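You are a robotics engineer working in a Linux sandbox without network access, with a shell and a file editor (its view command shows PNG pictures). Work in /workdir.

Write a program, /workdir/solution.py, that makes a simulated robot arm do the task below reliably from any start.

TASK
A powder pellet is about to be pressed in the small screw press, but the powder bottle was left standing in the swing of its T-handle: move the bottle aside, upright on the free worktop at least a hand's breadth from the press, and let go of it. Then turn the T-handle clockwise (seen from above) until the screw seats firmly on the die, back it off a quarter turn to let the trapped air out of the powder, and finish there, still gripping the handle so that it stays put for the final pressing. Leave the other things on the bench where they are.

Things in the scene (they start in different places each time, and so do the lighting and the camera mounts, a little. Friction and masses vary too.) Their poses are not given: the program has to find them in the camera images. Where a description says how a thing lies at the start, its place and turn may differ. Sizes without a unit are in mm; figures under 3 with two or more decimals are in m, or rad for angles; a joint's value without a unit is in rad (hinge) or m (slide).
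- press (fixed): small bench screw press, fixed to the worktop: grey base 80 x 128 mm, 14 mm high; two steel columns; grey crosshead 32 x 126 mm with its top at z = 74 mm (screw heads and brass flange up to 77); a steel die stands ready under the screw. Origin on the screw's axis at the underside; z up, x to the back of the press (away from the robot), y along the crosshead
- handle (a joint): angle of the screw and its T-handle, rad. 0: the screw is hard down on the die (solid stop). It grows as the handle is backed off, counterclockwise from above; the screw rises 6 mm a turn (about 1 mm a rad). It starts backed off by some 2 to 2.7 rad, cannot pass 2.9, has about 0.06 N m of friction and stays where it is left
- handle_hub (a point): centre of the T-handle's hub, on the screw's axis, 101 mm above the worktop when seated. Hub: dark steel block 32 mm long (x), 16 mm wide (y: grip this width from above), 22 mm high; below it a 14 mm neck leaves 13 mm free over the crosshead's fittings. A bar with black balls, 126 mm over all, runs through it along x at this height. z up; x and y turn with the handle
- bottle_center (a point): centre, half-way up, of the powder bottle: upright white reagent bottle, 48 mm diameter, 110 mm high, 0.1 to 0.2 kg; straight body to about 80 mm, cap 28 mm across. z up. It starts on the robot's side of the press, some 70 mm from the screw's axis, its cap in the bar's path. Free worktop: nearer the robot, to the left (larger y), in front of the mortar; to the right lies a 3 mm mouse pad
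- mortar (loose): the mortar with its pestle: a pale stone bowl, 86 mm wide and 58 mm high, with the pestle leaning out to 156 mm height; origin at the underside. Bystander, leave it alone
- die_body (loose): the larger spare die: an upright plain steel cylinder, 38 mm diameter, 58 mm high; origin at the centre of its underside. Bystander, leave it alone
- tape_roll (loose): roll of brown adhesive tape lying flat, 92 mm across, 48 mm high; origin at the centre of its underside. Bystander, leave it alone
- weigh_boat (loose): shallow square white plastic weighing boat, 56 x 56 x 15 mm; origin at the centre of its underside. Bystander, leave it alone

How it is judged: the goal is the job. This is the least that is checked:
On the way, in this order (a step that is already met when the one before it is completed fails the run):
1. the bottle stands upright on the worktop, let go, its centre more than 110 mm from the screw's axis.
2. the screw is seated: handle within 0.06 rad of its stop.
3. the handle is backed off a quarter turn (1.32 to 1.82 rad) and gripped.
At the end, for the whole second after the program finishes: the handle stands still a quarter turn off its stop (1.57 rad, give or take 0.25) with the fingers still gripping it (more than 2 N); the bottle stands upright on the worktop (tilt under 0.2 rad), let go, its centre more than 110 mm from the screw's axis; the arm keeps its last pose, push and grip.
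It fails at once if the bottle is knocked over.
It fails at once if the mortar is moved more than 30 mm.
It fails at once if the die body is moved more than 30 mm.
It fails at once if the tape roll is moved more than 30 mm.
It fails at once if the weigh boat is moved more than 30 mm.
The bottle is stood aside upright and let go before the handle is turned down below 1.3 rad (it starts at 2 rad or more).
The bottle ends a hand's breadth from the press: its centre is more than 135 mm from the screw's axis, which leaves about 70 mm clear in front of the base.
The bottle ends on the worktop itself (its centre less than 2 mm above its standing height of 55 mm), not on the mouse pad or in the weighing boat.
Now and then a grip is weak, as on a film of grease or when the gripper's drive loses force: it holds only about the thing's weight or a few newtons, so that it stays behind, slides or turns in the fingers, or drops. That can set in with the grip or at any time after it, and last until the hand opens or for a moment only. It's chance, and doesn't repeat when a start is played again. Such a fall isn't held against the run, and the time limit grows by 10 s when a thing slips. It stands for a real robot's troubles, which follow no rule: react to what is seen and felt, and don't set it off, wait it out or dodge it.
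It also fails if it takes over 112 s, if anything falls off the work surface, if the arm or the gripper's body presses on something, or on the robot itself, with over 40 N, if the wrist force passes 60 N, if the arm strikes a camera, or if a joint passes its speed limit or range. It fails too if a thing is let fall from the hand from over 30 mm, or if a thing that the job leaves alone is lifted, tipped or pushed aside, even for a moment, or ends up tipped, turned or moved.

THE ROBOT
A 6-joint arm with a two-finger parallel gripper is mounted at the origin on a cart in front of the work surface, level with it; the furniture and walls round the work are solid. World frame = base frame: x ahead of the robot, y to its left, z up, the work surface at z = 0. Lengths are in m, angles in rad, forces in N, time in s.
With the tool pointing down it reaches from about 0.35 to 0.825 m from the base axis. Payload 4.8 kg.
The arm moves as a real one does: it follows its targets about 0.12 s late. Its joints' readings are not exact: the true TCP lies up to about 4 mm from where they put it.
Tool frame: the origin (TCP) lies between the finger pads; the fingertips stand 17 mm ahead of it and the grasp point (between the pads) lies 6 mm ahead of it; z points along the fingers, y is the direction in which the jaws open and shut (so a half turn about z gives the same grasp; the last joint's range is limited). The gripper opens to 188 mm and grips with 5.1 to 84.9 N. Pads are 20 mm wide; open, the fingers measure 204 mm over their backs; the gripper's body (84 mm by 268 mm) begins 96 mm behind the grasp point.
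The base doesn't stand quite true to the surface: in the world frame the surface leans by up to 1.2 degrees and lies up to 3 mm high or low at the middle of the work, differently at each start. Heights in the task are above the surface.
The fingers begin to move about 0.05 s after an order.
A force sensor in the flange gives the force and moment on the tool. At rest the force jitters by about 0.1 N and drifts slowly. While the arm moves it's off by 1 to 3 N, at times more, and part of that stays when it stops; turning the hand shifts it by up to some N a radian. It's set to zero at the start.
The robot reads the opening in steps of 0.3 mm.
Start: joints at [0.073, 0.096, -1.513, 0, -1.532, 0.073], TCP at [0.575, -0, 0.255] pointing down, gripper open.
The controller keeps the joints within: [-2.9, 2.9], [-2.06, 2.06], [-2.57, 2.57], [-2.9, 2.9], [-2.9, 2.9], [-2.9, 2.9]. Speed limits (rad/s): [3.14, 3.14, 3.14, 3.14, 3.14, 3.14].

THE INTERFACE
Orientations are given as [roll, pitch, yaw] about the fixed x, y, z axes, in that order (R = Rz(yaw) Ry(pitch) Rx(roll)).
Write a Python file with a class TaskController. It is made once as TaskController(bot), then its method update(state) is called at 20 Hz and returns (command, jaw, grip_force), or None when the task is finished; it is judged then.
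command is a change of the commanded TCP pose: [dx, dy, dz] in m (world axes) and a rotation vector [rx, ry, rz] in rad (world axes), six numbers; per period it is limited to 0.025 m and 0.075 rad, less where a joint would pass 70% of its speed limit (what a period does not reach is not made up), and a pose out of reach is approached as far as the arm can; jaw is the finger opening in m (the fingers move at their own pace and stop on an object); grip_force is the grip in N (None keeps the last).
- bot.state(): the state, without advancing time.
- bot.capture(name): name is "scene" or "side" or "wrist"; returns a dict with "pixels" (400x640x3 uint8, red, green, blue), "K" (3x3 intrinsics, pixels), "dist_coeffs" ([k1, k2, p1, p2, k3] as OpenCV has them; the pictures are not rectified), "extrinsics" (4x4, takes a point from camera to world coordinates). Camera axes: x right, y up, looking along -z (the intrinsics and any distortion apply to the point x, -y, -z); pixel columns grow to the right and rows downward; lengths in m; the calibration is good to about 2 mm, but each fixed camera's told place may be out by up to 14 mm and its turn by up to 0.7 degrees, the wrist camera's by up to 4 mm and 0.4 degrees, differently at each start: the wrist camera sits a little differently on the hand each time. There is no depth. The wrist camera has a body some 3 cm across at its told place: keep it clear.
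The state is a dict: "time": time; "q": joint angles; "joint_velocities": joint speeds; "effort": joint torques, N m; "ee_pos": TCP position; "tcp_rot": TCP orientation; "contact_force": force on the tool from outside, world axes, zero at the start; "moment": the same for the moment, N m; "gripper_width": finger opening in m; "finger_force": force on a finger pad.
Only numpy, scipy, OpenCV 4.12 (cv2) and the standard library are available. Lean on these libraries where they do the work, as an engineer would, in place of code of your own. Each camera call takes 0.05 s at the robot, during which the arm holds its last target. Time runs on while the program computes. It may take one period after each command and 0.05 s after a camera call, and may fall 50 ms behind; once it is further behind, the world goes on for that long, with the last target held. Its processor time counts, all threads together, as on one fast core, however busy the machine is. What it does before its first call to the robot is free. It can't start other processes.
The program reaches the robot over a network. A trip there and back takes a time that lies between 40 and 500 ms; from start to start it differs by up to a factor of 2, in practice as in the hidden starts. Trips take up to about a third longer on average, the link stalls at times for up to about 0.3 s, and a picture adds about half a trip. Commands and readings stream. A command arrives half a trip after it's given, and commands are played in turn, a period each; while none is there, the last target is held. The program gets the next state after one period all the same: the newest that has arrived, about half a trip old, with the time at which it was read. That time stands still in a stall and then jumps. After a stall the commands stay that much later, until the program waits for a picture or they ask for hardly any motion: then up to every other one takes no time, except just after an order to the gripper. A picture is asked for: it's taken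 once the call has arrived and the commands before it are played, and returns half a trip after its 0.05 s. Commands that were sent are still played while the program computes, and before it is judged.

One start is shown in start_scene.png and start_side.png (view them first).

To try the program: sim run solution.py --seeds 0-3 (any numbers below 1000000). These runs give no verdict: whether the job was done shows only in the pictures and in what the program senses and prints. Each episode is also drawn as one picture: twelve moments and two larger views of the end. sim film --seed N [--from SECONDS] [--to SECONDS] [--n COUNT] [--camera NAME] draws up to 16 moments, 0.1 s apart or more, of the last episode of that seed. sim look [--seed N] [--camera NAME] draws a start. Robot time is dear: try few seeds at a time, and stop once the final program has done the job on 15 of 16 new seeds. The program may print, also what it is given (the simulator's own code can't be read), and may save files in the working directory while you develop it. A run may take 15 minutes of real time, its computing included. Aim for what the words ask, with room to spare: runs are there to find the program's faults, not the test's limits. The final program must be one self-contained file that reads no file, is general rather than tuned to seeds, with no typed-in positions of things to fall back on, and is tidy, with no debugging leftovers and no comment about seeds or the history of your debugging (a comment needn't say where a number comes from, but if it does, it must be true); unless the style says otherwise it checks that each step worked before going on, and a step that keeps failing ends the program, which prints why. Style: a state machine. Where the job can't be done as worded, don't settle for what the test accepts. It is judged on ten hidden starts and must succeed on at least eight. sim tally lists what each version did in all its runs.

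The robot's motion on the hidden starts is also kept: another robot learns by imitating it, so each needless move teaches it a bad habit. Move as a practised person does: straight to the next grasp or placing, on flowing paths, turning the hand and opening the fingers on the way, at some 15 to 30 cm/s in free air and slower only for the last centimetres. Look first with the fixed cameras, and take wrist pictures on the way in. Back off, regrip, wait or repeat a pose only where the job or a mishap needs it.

```bash
cd /workdir; ls -la; sim --help; sim run --help; sim look --help; sim film --help; nproc; python3 -V
```

View /workdir/start_scene.png

View /workdir/start_side.png

```text
total 828
drwxr-xr-x  3 agent agent   4096 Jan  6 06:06 .
drwxr-xr-x 23 root  root    4096 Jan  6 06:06 ..
drwxr-xr-x  2 agent agent   4096 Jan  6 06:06 pics
-rw-r--r--  1 agent agent 450791 Jan  1  1970 start_scene.png
-rw-r--r--  1 agent agent 379358 Jan  1  1970 start_side.png
usage: sim [-h] {run,look,film,tally} ...

positional arguments:
  {run,look,film,tally}

options:
  -h, --help            show this help message and exit
usage: sim run [-h] [--seeds SEEDS] [--film] program

positional arguments:
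  program

options:
  -h, --help     show this help message and exit
  --seeds SEEDS
  --film
usage: sim look [-h] [--seed SEED] [--camera CAMERA]

options:
  -h, --help       show this help message and exit
  --seed SEED
  --camera CAMERA
usage: sim film [-h] [--seed SEED] [--from START] [--to STOP] [--n N]
                [--camera CAMERA]

options:
  -h, --help       show this help message and exit
  --seed SEED
  --from START
  --to STOP
  --n N
  --camera CAMERA
4
Python 3.13.15
```

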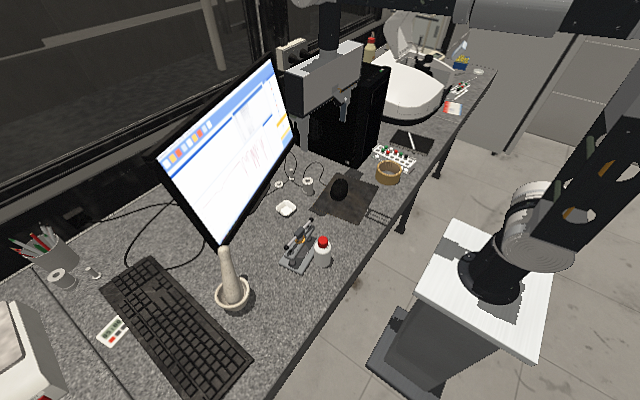

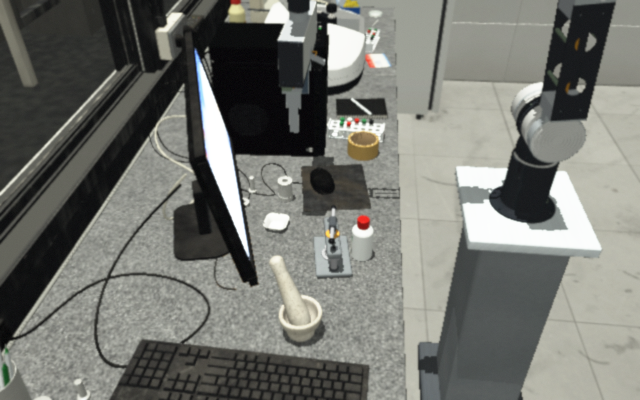

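```bash
cd /workdir; mkdir -p data; cat > probe.py <<'E'
import numpy as np, pickle, time
class TaskController:
    def __init__(s,bot):
        s.bot=bot
    def update(s,st):
        d={'st':st}
        for n in ('scene','side','wrist'):
            d[n]=s.bot.capture(n); print(n,s.bot.state()['time'],d[n]['K'].round(1).tolist(),d[n]['dist_coeffs'],np.round(d[n]['extrinsics'],3).tolist())
        print(st)
        pickle.dump(d,open('data/p%d.pkl'%(time.time()*1000),'wb'))
        return None
E
sim run probe.py --seeds 0; ls data pics; sim look --seed 1 --camera wrist; sim look --seed 2
```

```text
seed 0: ran (2.86 s)
  peaks (forces smoothed over 0.04 s; joint_speed as a share of its limit): {'wrist_N': 0.14, 'joint_speed': 0.0}
  printed:
    scene 0.375 [[278.3, 0.0, 318.5], [0.0, 278.3, 202.0], [0.0, 0.0, 1.0]] [0.00971373 0.         0.         0.         0.        ] [[-0.838, 0.396, -0.375, 0.172], [-0.545, -0.637, 0.545, 0.564], [-0.023, 0.661, 0.75, 0.714], [0.0, 0.0, 0.0, 1.0]]
    side 0.875 [[550.9, 0.0, 319.5], [0.0, 550.9, 196.4], [0.0, 0.0, 1.0]] [0.05955779 0.         0.         0.         0.        ] [[-0.995, 0.057, -0.086, 0.386], [-0.103, -0.596, 0.796, 1.174], [-0.006, 0.801, 0.599, 0.877], [0.0, 0.0, 0.0, 1.0]]
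    wrist 1.4 [[330.8, 0.0, 319.4], [0.0, 330.8, 195.6], [0.0, 0.0, 1.0]] [-0.03940899  0.          0.          0.          0.        ] [[0.004, 0.972, 0.236, 0.65], [-1.0, 0.005, -0.002, 0.025], [-0.003, -0.236, 0.972, 0.438], [0.0, 0.0, 0.0, 1.0]]
    {'time': 0.0, 'q': array([ 0.07654862,  0.10127039, -1.51326682,  0.00455721, -1.53045276,
            0.07348854]), 'joint_velocities': array([-3.28674816e-04, -2.17390556e-04,  6.94048037e-04, -9.34734455e-04,
           -1.71251138e-03, -4.13830445e-05]), 'effort': array([-2.57137024e-01, -2.26045703e+01,  2.58051632e+01, -1.21414691e+00,
           -2.16066194e-01,  1.57339482e-03]), 'ee_pos': array([0.57544358, 0.00373148, 0.25233809]), 'tcp_rot': array([-3.13730153e+00,  3.72285029e-03,  2.87652928e-03]), 'contact_force': array([0., 0., 0.]), 'moment': array([-3.68451068e-05, -5.18422424e-04,  3.13599116e-04]), 'finger_force': 0.0, 'gripper_width': 0.188106}
1 run
data:
p1799215789968.pkl

pics:
picture: /workdir/pics/look_1.png
picture: /workdir/pics/look_2.png
```

```bash
cd /workdir; cat > v.py <<'E'
import pickle,glob,cv2,numpy as np
d=pickle.load(open(sorted(glob.glob('data/p*'))[0],'rb'))
for n in ('scene','side','wrist'): cv2.imwrite(f'pics/{n}.png',cv2.resize(d[n]['pixels'][...,::-1],None,fx=2,fy=2,interpolation=cv2.INTER_CUBIC))
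a=d['scene']['pixels'][200:300,260:360];b=d['side']['pixels'][195:295,295:395]
cv2.imwrite('pics/z.png',cv2.resize(np.hstack([a,b])[...,::-1],None,fx=7,fy=7,interpolation=cv2.INTER_CUBIC))
E
python3 v.py; python3 -c "import matplotlib"
```

View /workdir/pics/wrist.png

View /workdir/pics/z.png

View /workdir/pics/look_1.png

View /workdir/pics/look_2.png

```text
Traceback (most recent call last):
  File "<string>", line 1, in <module>
    import matplotlib
ModuleNotFoundError: No module named 'matplotlib'
```

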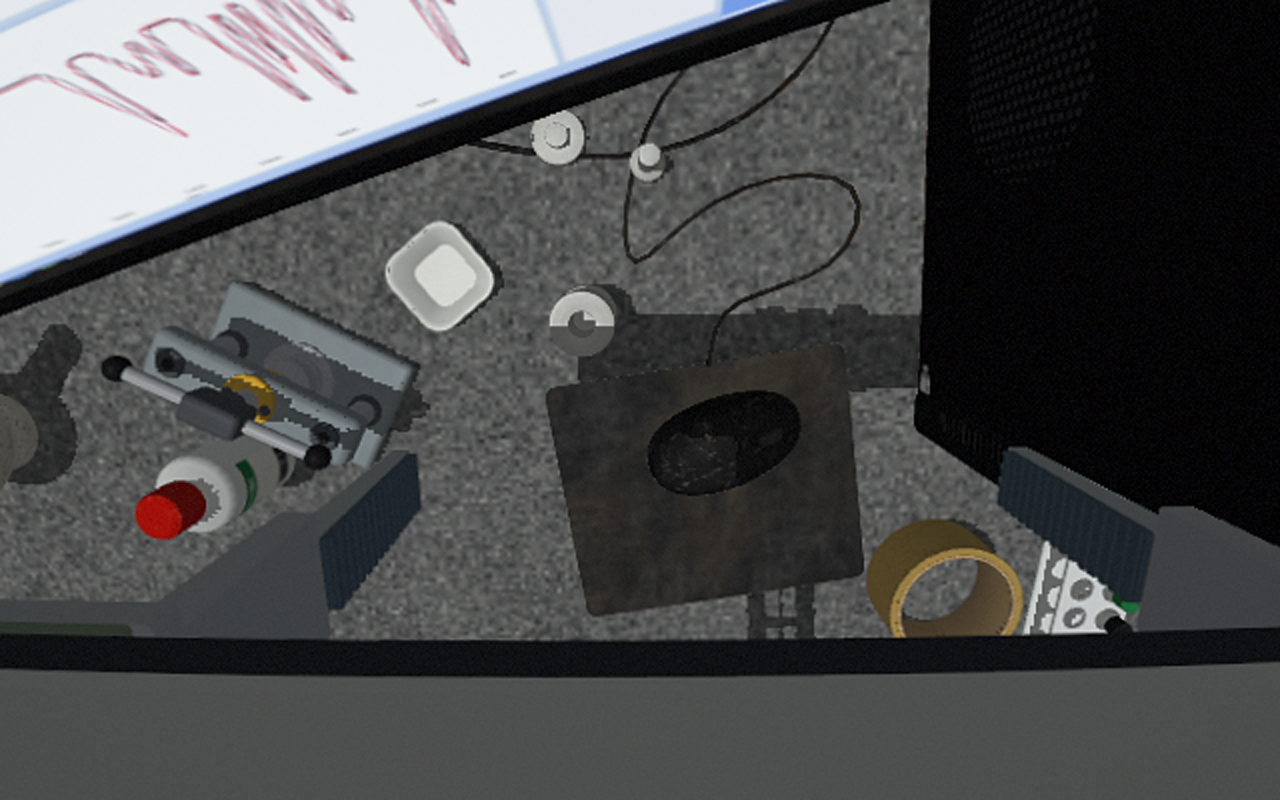

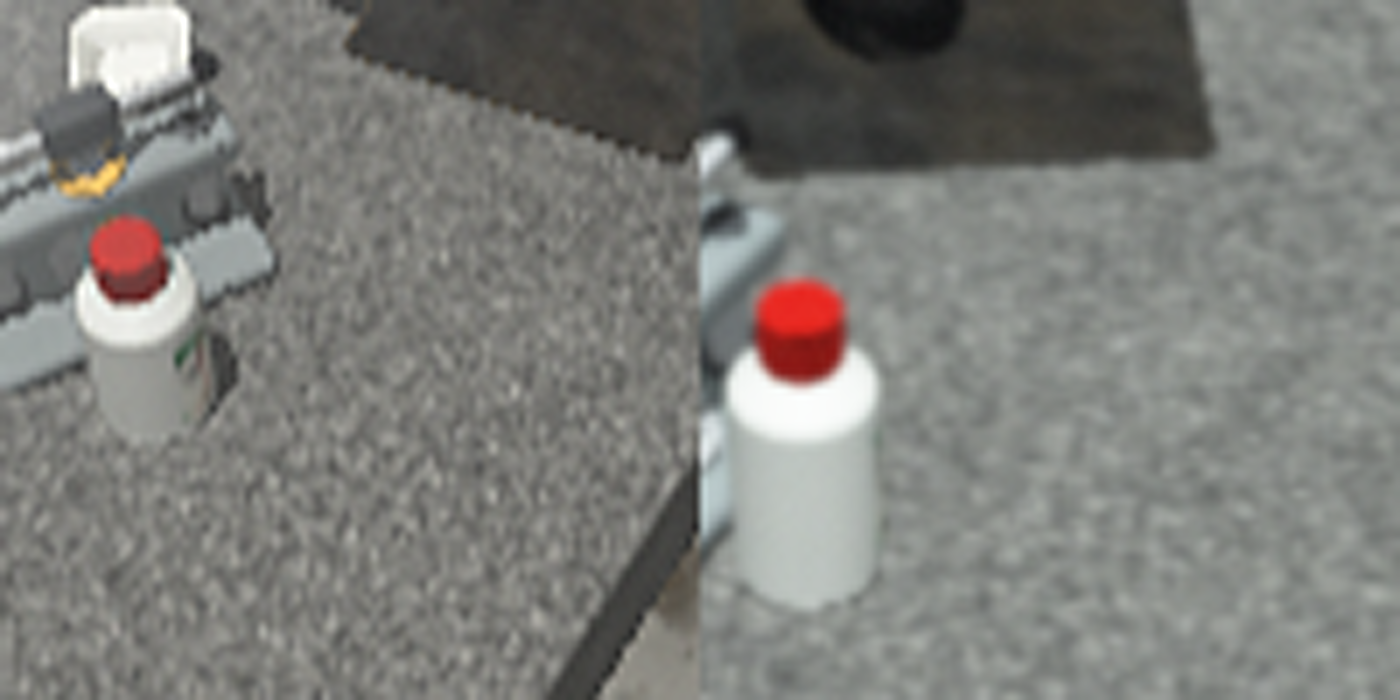

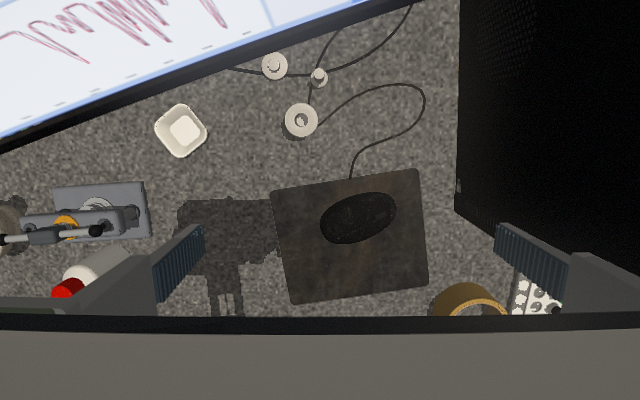

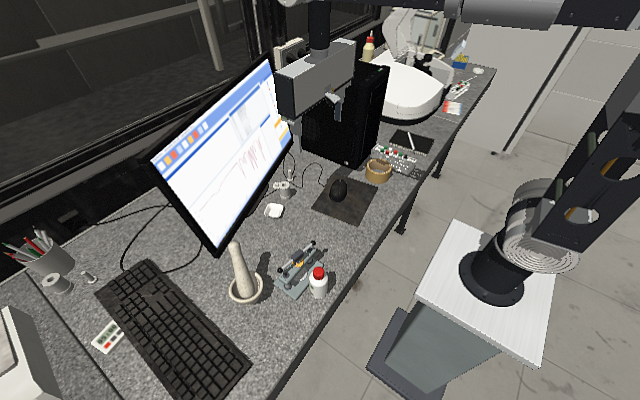

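```bash
cd /workdir; sed -i 's/; print(n,.*$/; print(n,s.bot.state()["time"],end=" ")/; /print(st)/d' probe.py; for i in 1 2 3 4 5 6 7 8 9 10 11; do sim run probe.py --seeds $i | grep scene; done; i=0; for f in data/p1*.pkl; do mv $f data/s$i.pkl; i=$((i+1)); done
cat > geo.py <<'E'
import pickle,cv2,numpy as np
def L(i): return pickle.load(open(f'data/s{i}.pkl','rb'))
def proj(c,P):
    P=np.asarray(P,float).reshape(-1,3);T=c['extrinsics'];p=(P-T[:3,3])@T[:3,:3]*[1,-1,-1]
    n=p[:,:2]/p[:,2:];n=n*(1+c['dist_coeffs'][0]*(n**2).sum(1,keepdims=True))
    return n*[c['K'][0,0],c['K'][1,1]]+c['K'][:2,2]
def ray(c,uv):
    n=cv2.undistortPoints(np.array(uv,float).reshape(-1,1,2),c['K'],np.array(c['dist_coeffs'])).reshape(2)
    d=c['extrinsics'][:3,:3]@[n[0],-n[1],-1];return c['extrinsics'][:3,3],d/np.linalg.norm(d)
def tri(rs):
    A=sum(np.eye(3)-np.outer(d,d) for o,d in rs);b=sum((np.eye(3)-np.outer(d,d))@o for o,d in rs);return np.linalg.solve(A,b)
def plane(c,uv,z):
    o,d=ray(c,uv);return o+d*(z-o[2])/d[2]
def ortho(c,z=0):
    X,Y=np.meshgrid(np.arange(.8,.3,-.001),np.arange(.5,-.0,-.001),indexing='ij')
    uv=proj(c,np.c_[X.ravel(),Y.ravel(),np.full(X.size,z)]).reshape(*X.shape,2).astype('f4')
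    im=cv2.remap(c['pixels'],uv[...,0],uv[...,1],cv2.INTER_CUBIC)[...,::-1].copy()
    im[::100]=(0,255,0);im[:,::100]=(0,255,0);return im
E
python3 -c "
from geo import *
ims=[ortho(L(i)['side']) for i in range(12)]
cv2.imwrite('pics/o.png',np.vstack([np.hstack(ims[k:k+4]) for k in (0,4,8)]))
for n in ('wrist','side','scene'):
  ims=[L(i)[n]['pixels'][...,::-1] for i in range(12)]
  cv2.imwrite('pics/%s.png'%n,np.vstack([np.hstack(ims[k:k+3]) for k in (0,3,6,9)]))
"
```

View /workdir/pics/o.png

View /workdir/pics/wrist.png

View /workdir/pics/side.png

View /workdir/pics/scene.png

```text
    scene 0.3417 side 0.8417 wrist 1.3333 
    scene 0.3333 side 0.8167 wrist 1.3083 
    scene 0.4 side 1.0083 wrist 1.6333 
    scene 0.4083 side 1.0083 wrist 1.6083 
    scene 0.475 side 1.1667 wrist 1.8417 
    scene 0.4667 side 0.95 wrist 1.8083 
    scene 0.3083 side 0.75 wrist 1.1667 
    scene 0.3583 side 0.8083 wrist 1.2667 
    scene 0.45 side 1.0583 wrist 1.7083 
    scene 0.3083 side 0.7583 wrist 1.2167 
    scene 0.4917 side 1.225 wrist 1.9583
```

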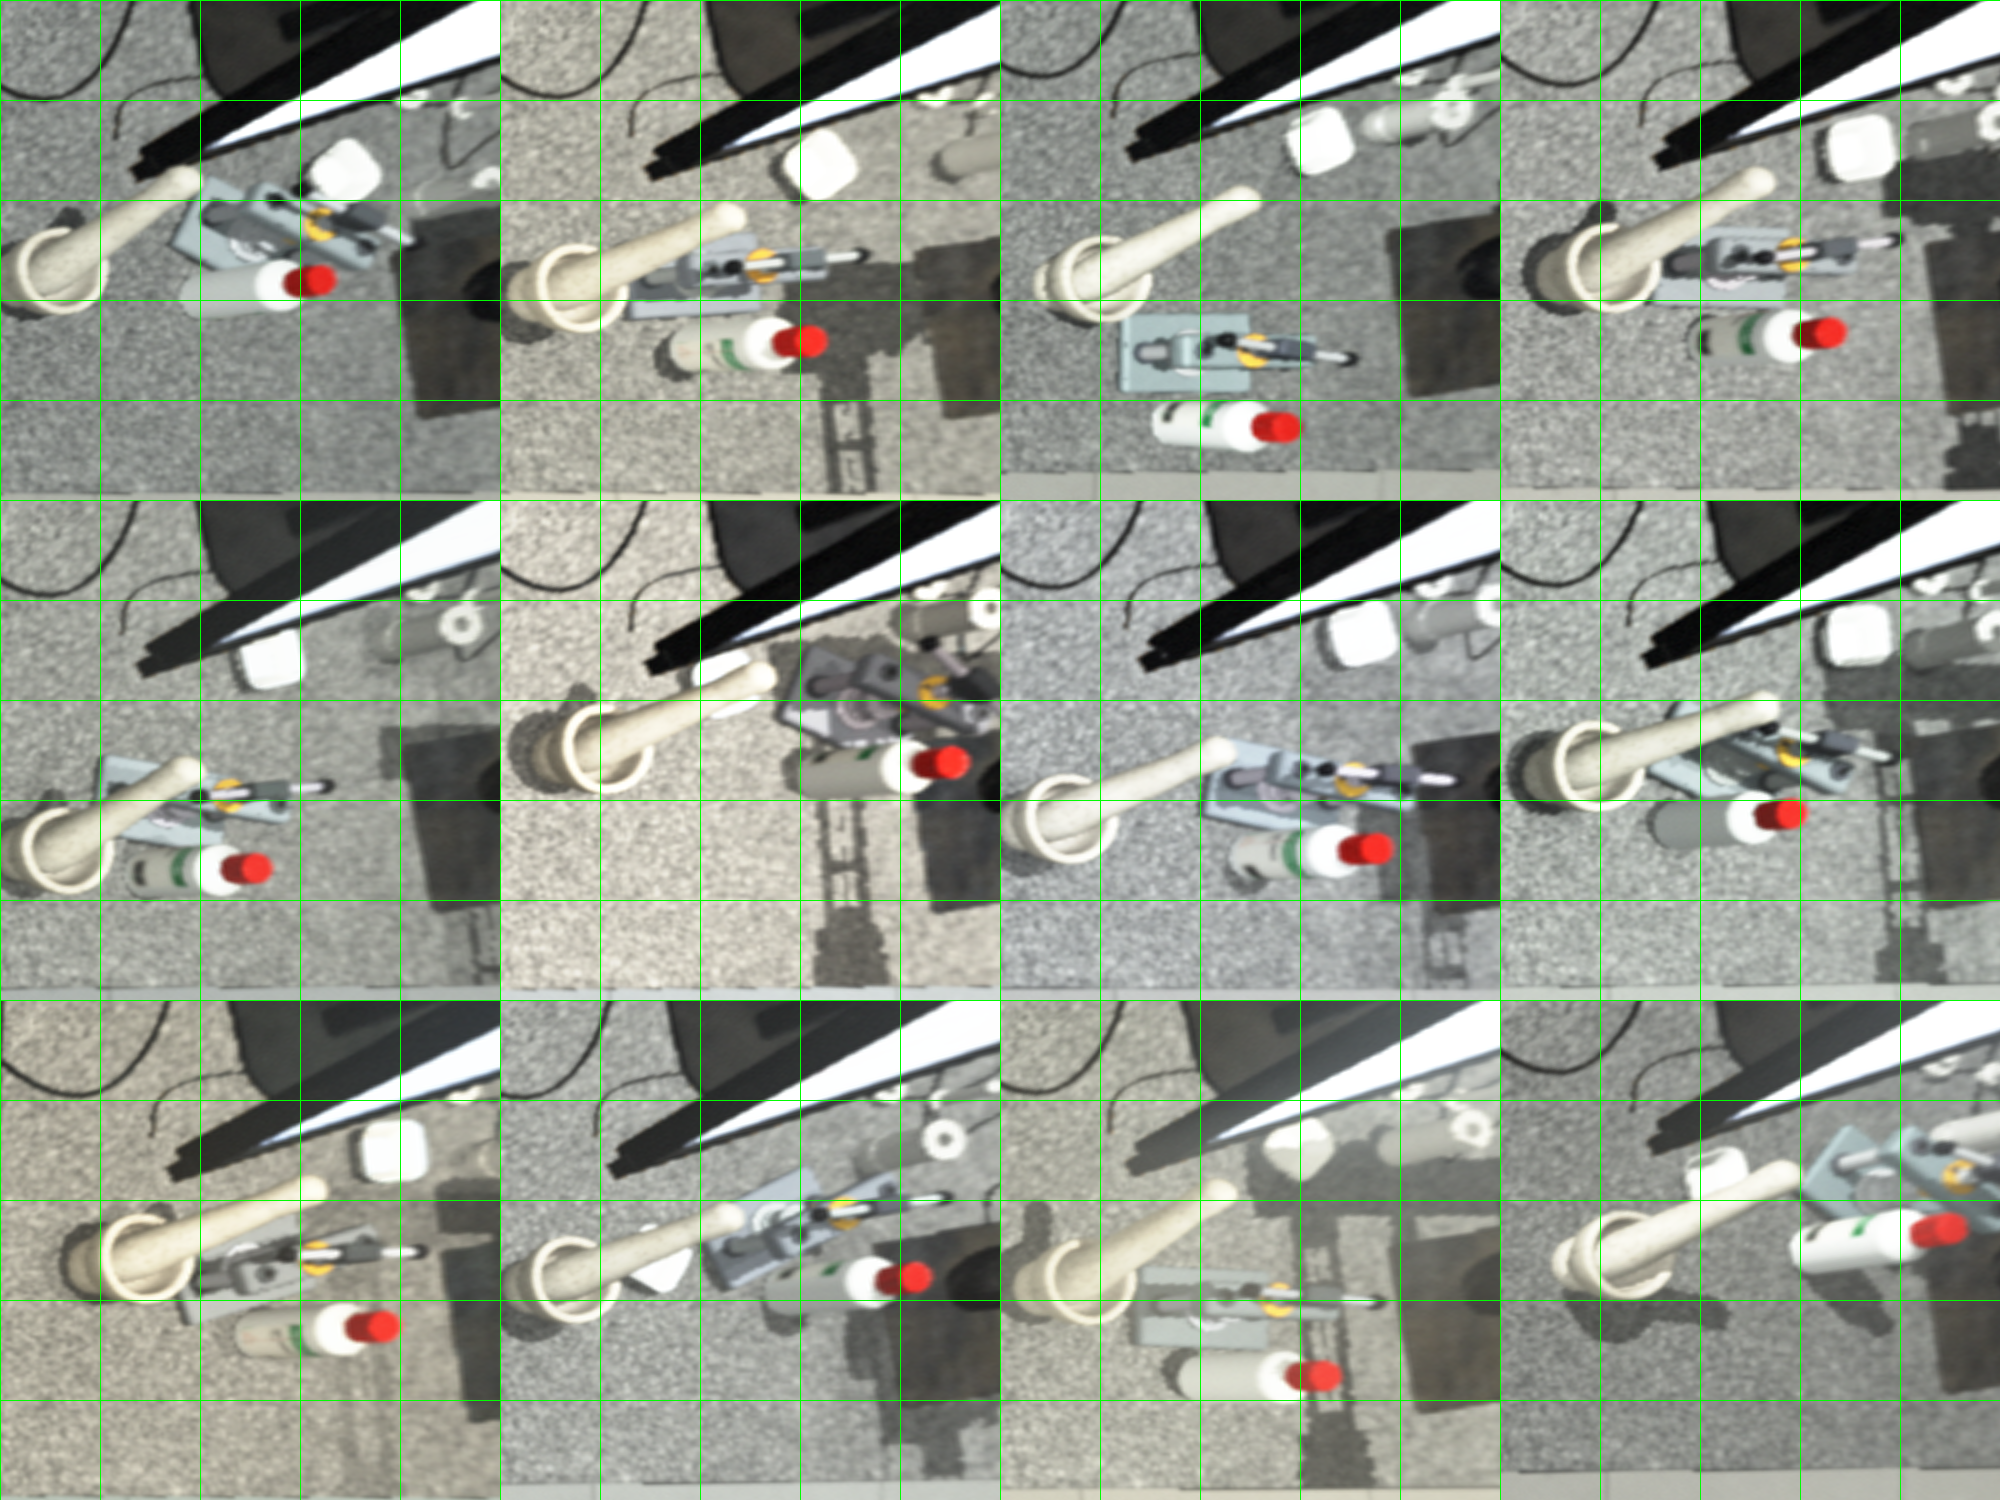

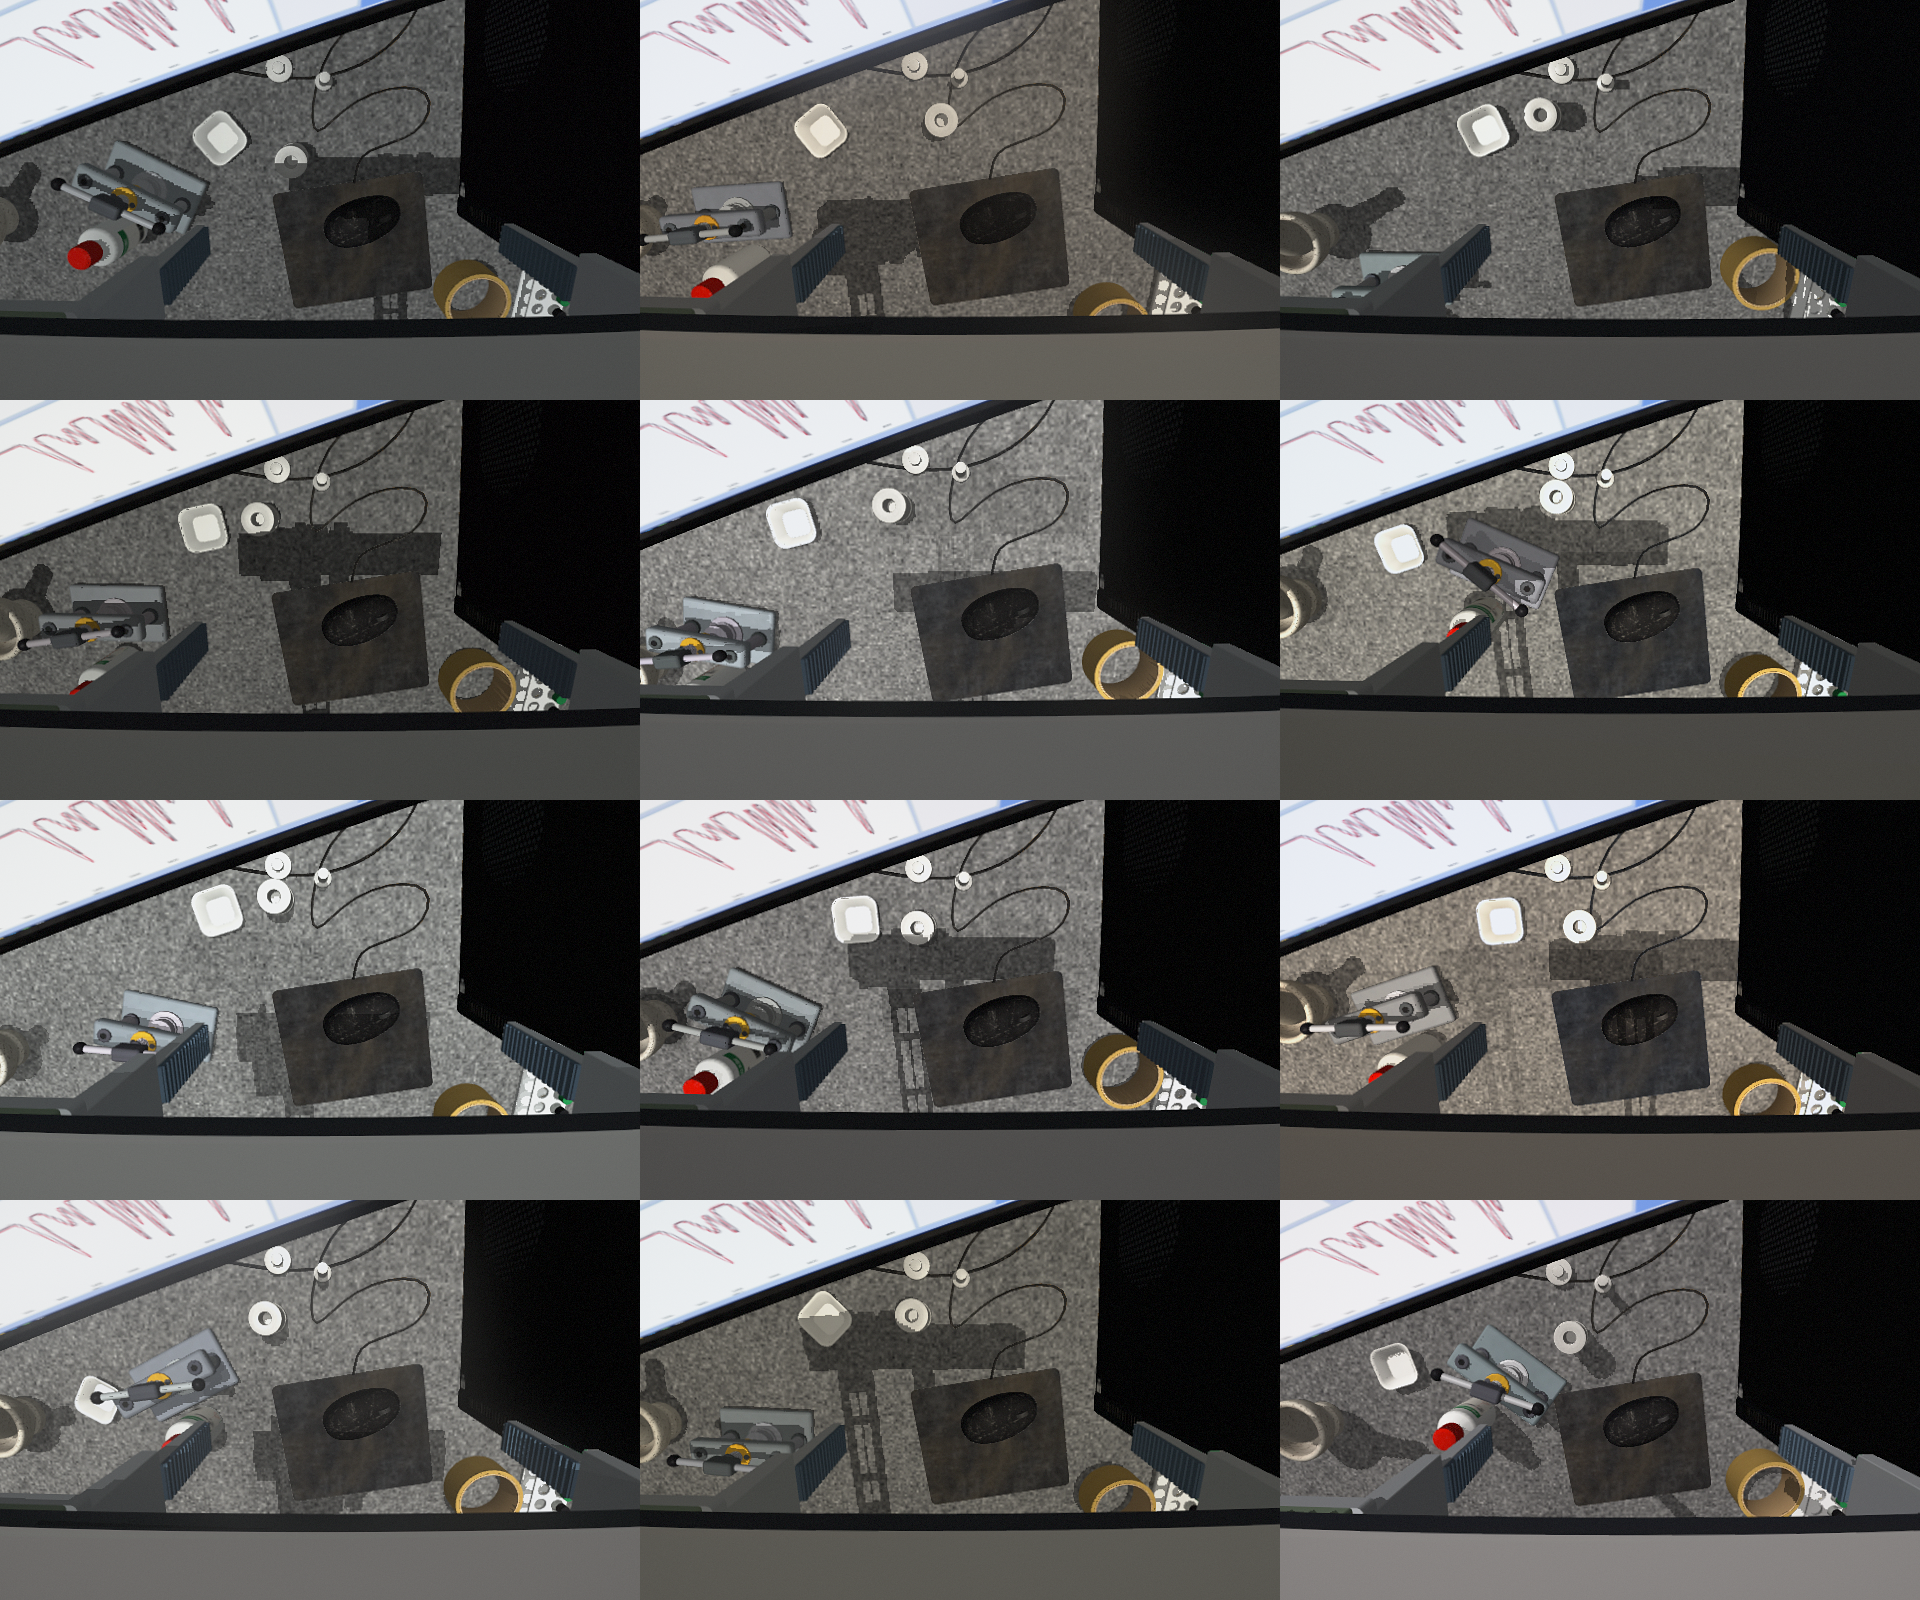

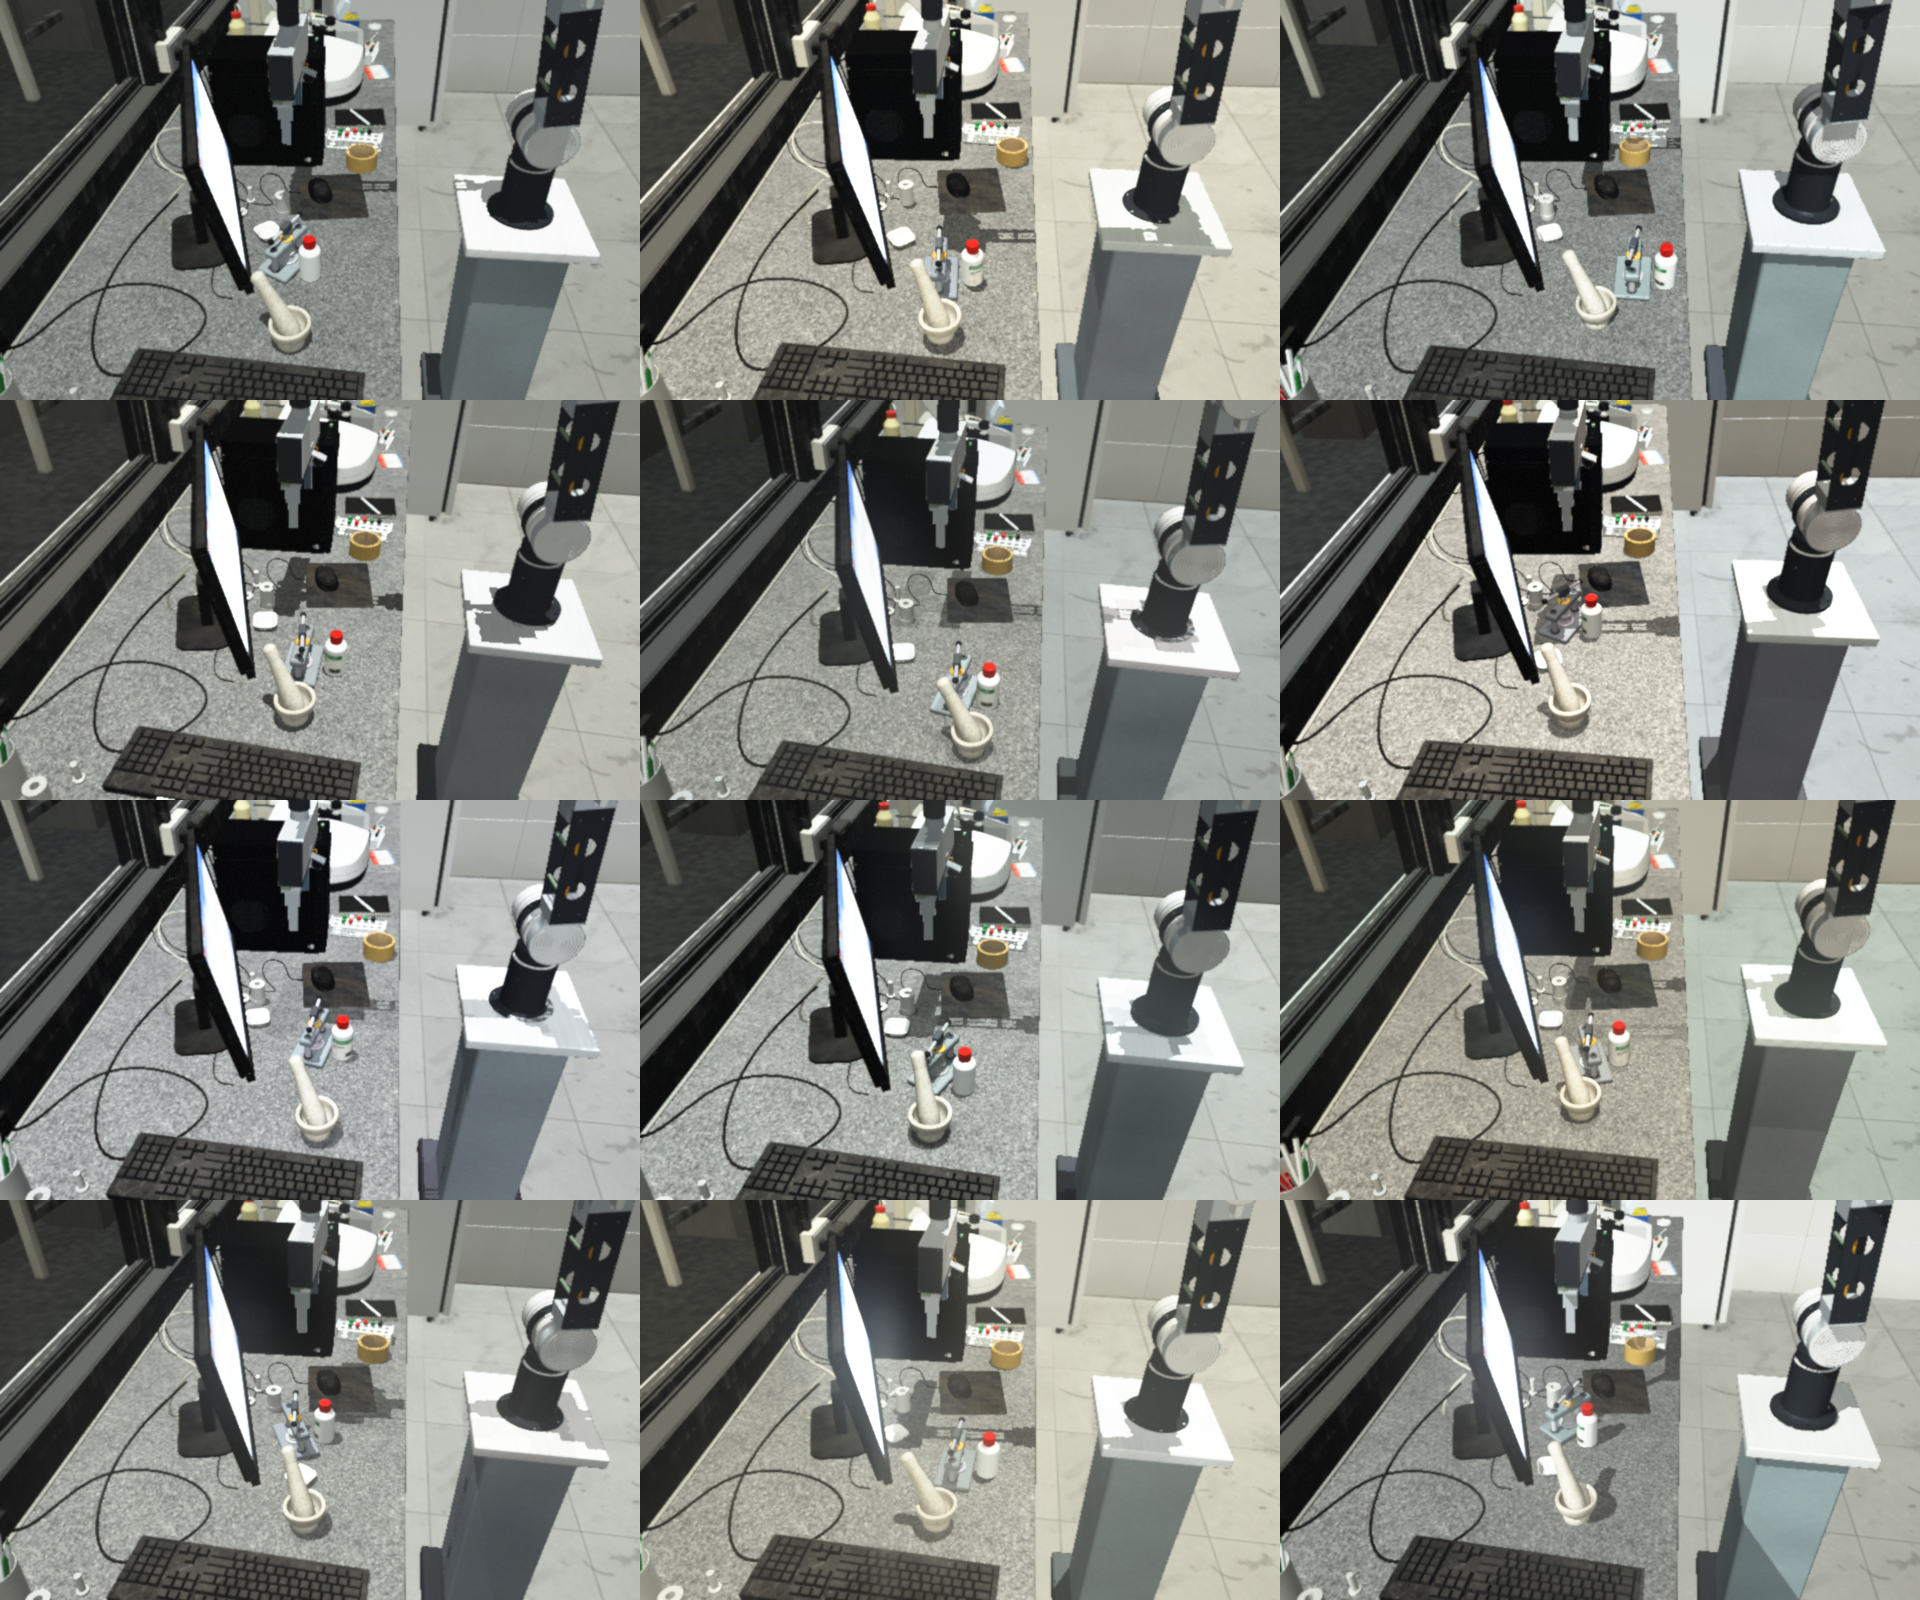

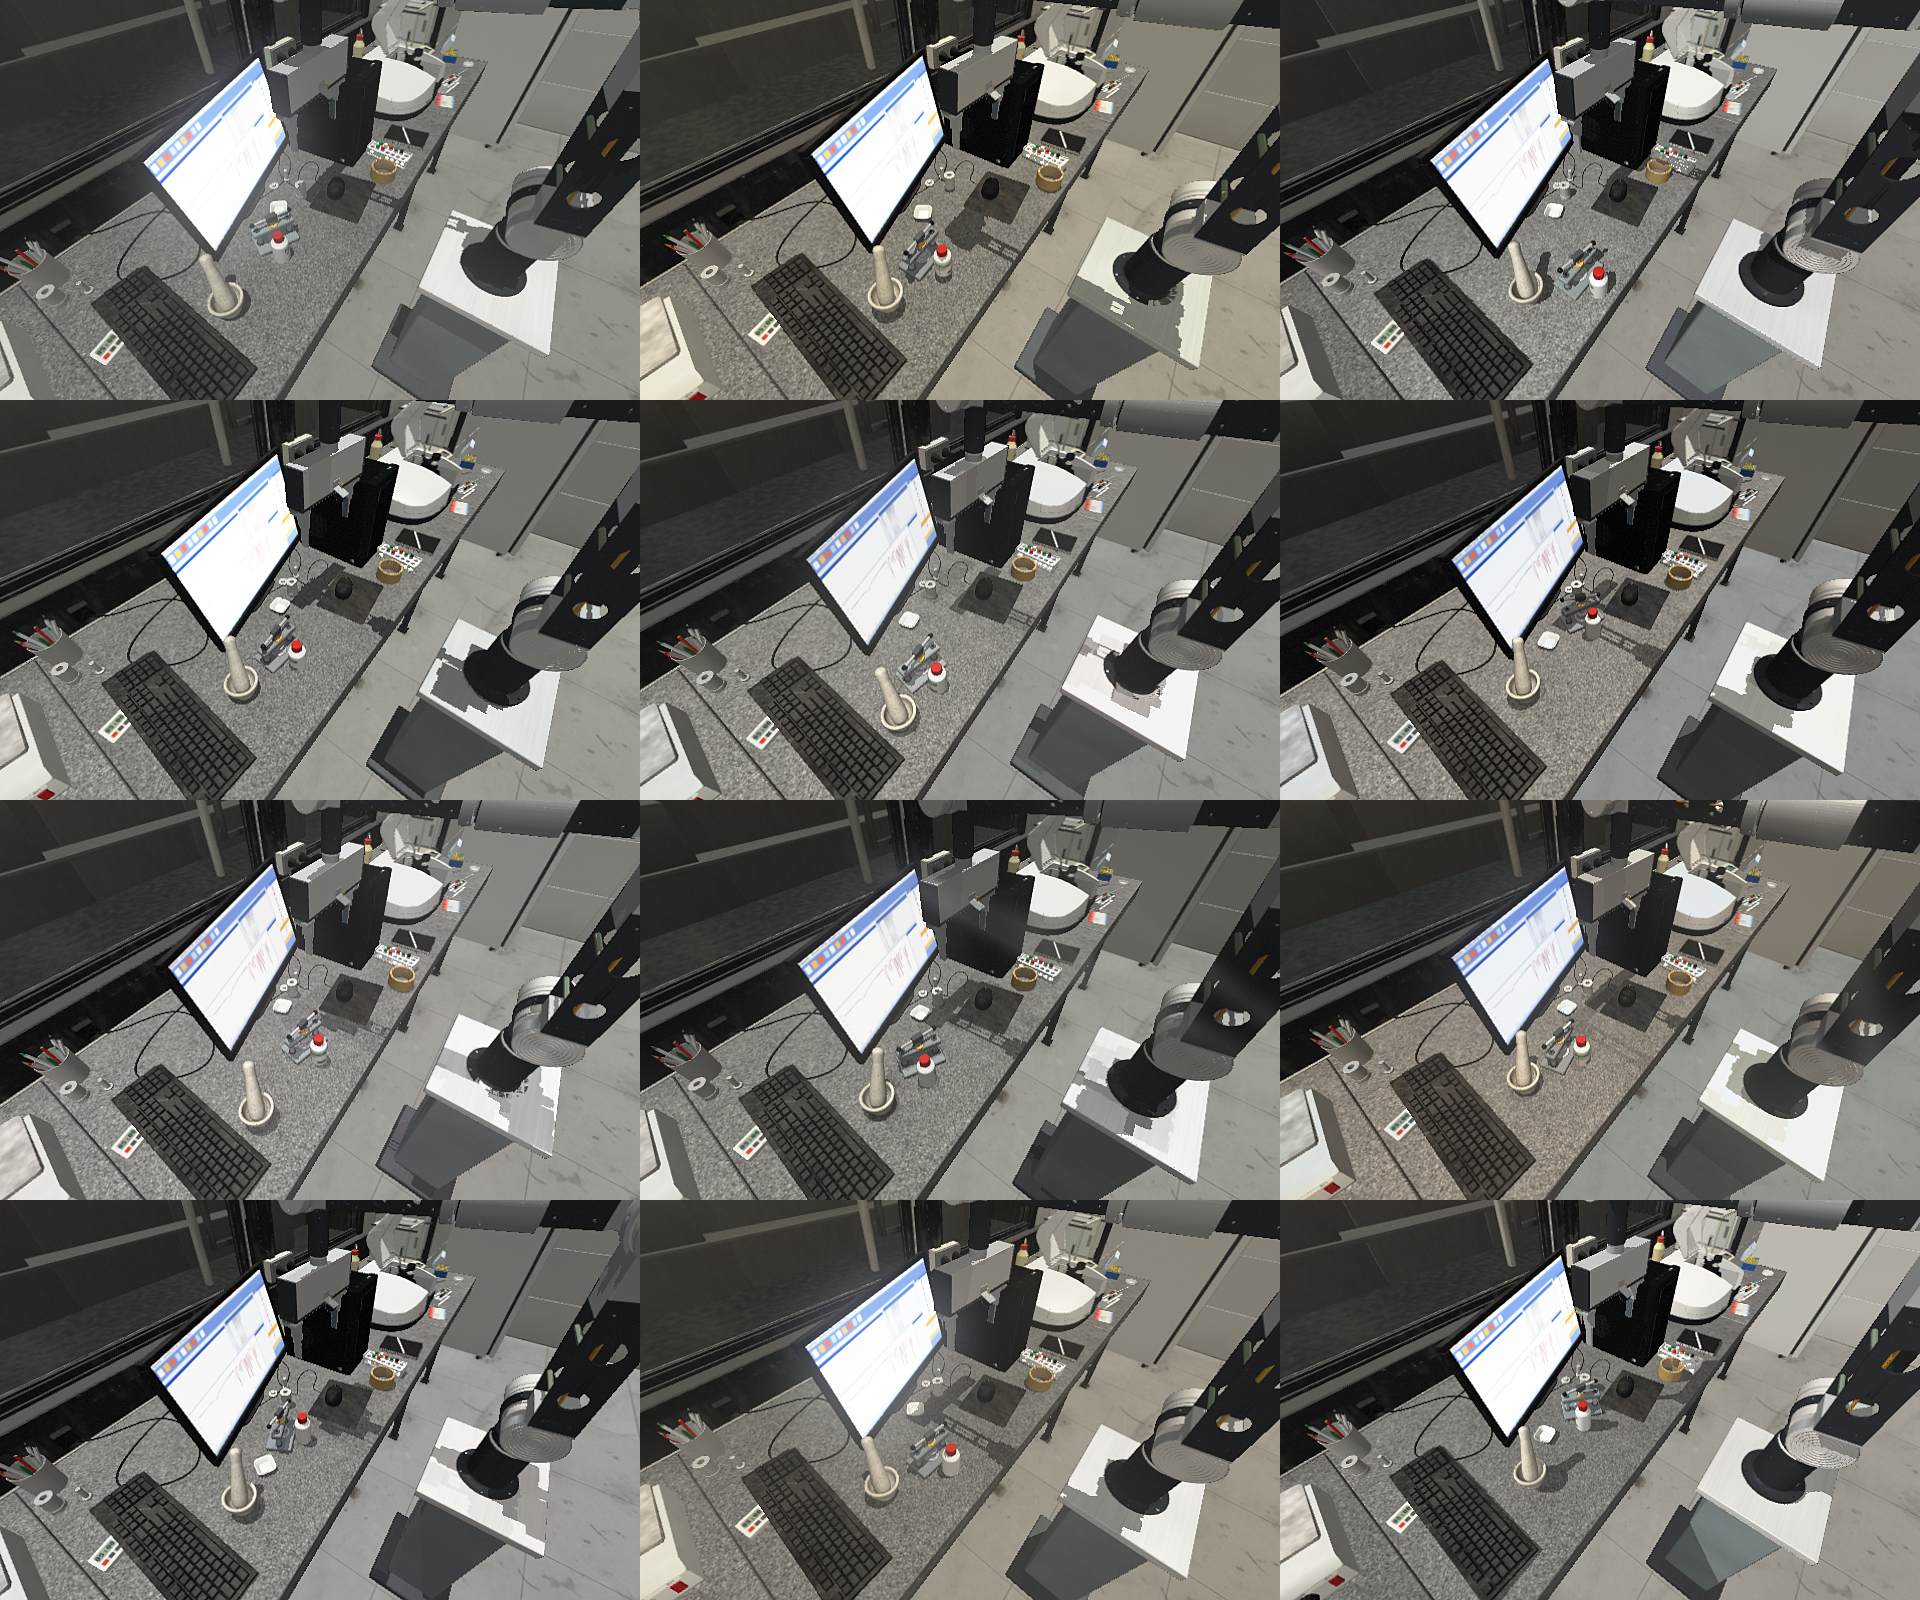

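```bash
cd /workdir; cat > m.py <<'E'
from geo import *
np.set_printoptions(precision=3,suppress=True,linewidth=200)
def screen(c,seed):
    g=c['pixels'].max(2); m=cv2.morphologyEx((g>170).astype('u1'),cv2.MORPH_OPEN,np.ones((3,3)))
    n,l=cv2.connectedComponents(m); return (l==l[seed[1],seed[0]]).astype('u1')
def red(c):
    p=c['pixels'].astype(int);m=((p[...,0]>1.7*p[...,1])&(p[...,0]>1.7*p[...,2])&(p[...,0]>70)).astype('u1')
    n,l,s,ce=cv2.connectedComponentsWithStats(m);o=[]
    for k in range(1,n):
        P=plane(c,ce[k],.1)
        if .3<P[0]<.7 and 0<P[1]<.5 and s[k,4]>25:o.append((P,s[k,4]))
    return o
for i in range(12):
    d=L(i);o=[]
    m=screen(d['scene'],(215,180));y,x=np.nonzero(m);a=[(x[k],y[k]) for k in (x.argmin(),y.argmax(),y.argmin())]
    m=screen(d['side'],(220,160));y,x=np.nonzero(m);b=[(x[k],y[k]) for k in ((x-.22*y).argmin(),y.argmax(),y.argmin())]
    print(i,[tri([ray(d['scene'],u),ray(d['side'],v)]) for u,v in zip(a,b)],red(d['scene']),red(d['side']))
for i in range(12):
    d=L(i);from scipy.spatial.transform import Rotation as R
    r=R.from_euler('xyz',d['st']['tcp_rot']).as_matrix();T=d['wrist']['extrinsics']
    print(r.T@(T[:3,3]-d['st']['ee_pos']),r.T@-T[:3,2],d['st']['ee_pos'],d['st']['tcp_rot'])
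d=L(0);print([plane(d['wrist'],u,z) for z in (.07,.09) for u in((0,157),(230,71),(443,0))])
E
python3 m.py
```

```text
0 [array([0.678, 0.409, 0.364]), array([0.622, 0.394, 0.11 ]), array([ 0.835, -0.076,  0.344])] [(array([0.504, 0.277, 0.1  ]), np.int32(103))] [(array([0.504, 0.301, 0.1  ]), np.int32(156))]
1 [array([0.674, 0.422, 0.374]), array([0.616, 0.41 , 0.135]), array([ 0.821, -0.035,  0.36 ])] [(array([0.46 , 0.318, 0.1  ]), np.int32(113))] [(array([0.454, 0.311, 0.1  ]), np.int32(171))]
2 [array([0.684, 0.418, 0.361]), array([0.632, 0.404, 0.107]), array([ 0.85 , -0.077,  0.329])] [(array([0.352, 0.322, 0.1  ]), np.int32(122))] [(array([0.377, 0.33 , 0.1  ]), np.int32(167))]
3 [array([0.662, 0.427, 0.381]), array([0.544, 0.459, 0.142]), array([ 0.814, -0.04 ,  0.378])] [(array([0.454, 0.305, 0.1  ]), np.int32(107))] [(array([0.456, 0.293, 0.1  ]), np.int32(152))]
4 [array([0.676, 0.424, 0.37 ]), array([0.62 , 0.406, 0.127]), array([ 0.832, -0.047,  0.353])] [(array([0.425, 0.352, 0.1  ]), np.int32(117))] [(array([0.429, 0.358, 0.1  ]), np.int32(162))]
5 [array([0.668, 0.421, 0.384]), array([0.562, 0.455, 0.154]), array([ 0.819, -0.036,  0.365])] [(array([0.535, 0.174, 0.1  ]), np.int32(63))] [(array([0.523, 0.181, 0.1  ]), np.int32(149))]
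6 [array([0.676, 0.429, 0.384]), array([0.623, 0.413, 0.138]), array([ 0.819, -0.019,  0.378])] [(array([0.457, 0.249, 0.1  ]), np.int32(99))] [(array([0.445, 0.25 , 0.1  ]), np.int32(155))]
7 [array([0.676, 0.41 , 0.369]), array([0.622, 0.399, 0.114]), array([ 0.843, -0.086,  0.342])] [(array([0.46 , 0.326, 0.1  ]), np.int32(110))] [(array([0.474, 0.326, 0.1  ]), np.int32(165))]
8 [array([0.663, 0.427, 0.391]), array([0.559, 0.444, 0.154]), array([ 0.805, -0.02 ,  0.381])] [(array([0.485, 0.266, 0.1  ]), np.int32(97))] [(array([0.467, 0.247, 0.1  ]), np.int32(144))]
9 [array([0.685, 0.424, 0.351]), array([0.631, 0.401, 0.094]), array([ 0.848, -0.068,  0.331])] [(array([0.497, 0.189, 0.1  ]), np.int32(86))] [(array([0.509, 0.22 , 0.1  ]), np.int32(142))]
10 [array([0.683, 0.423, 0.368]), array([0.557, 0.454, 0.114]), array([ 0.84 , -0.06 ,  0.347])] [(array([0.424, 0.288, 0.1  ]), np.int32(113))] [(array([0.423, 0.301, 0.1  ]), np.int32(154))]
11 [array([0.689, 0.41 , 0.358]), array([0.633, 0.391, 0.102]), array([ 0.863, -0.094,  0.345])] [(array([0.519, 0.195, 0.1  ]), np.int32(84))] [(array([0.549, 0.191, 0.1  ]), np.int32(142))]
[ 0.074 -0.022 -0.186] [-0.232  0.001  0.973] [0.575 0.004 0.252] [-3.137  0.004  0.003]
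[ 0.074 -0.022 -0.186] [-0.232  0.001  0.973] [0.573 0.001 0.252] [-3.138  0.01  -0.001]
[ 0.074 -0.022 -0.186] [-0.232  0.001  0.973] [0.576 0.004 0.252] [-3.137  0.002  0.003]
[ 0.074 -0.022 -0.186] [-0.232  0.001  0.973] [0.576 0.002 0.255] [-3.137 -0.003 -0.001]
[ 0.074 -0.022 -0.185] [-0.233  0.001  0.972] [0.571 0.001 0.249] [-3.138  0.015 -0.001]
[ 0.074 -0.022 -0.186] [-0.232  0.001  0.973] [0.575 0.004 0.255] [-3.137 -0.001  0.003]
[ 0.074 -0.022 -0.186] [-0.232  0.001  0.973] [0.573 0.002 0.255] [-3.137  0.005  0.   ]
[ 0.074 -0.022 -0.186] [-0.232  0.001  0.973] [0.576 0.004 0.252] [-3.137  0.002  0.003]
[ 0.074 -0.022 -0.186] [-0.232  0.001  0.973] [0.575 0.001 0.255] [-3.137  0.001 -0.001]
[ 0.074 -0.022 -0.186] [-0.232  0.001  0.973] [0.571 0.    0.252] [-3.138  0.011 -0.002]
[ 0.074 -0.022 -0.186] [-0.232  0.001  0.973] [0.573 0.004 0.252] [-3.138  0.01   0.003]
[ 0.074 -0.022 -0.186] [-0.232  0.001  0.973] [ 0.576 -0.     0.255] [-3.137 -0.001 -0.003]
[array([0.605, 0.397, 0.07 ]), array([0.696, 0.121, 0.07 ]), array([ 0.767, -0.099,  0.07 ]), array([0.608, 0.377, 0.09 ]), array([0.694, 0.116, 0.09 ]), array([ 0.76 , -0.093,  0.09 ])]
```

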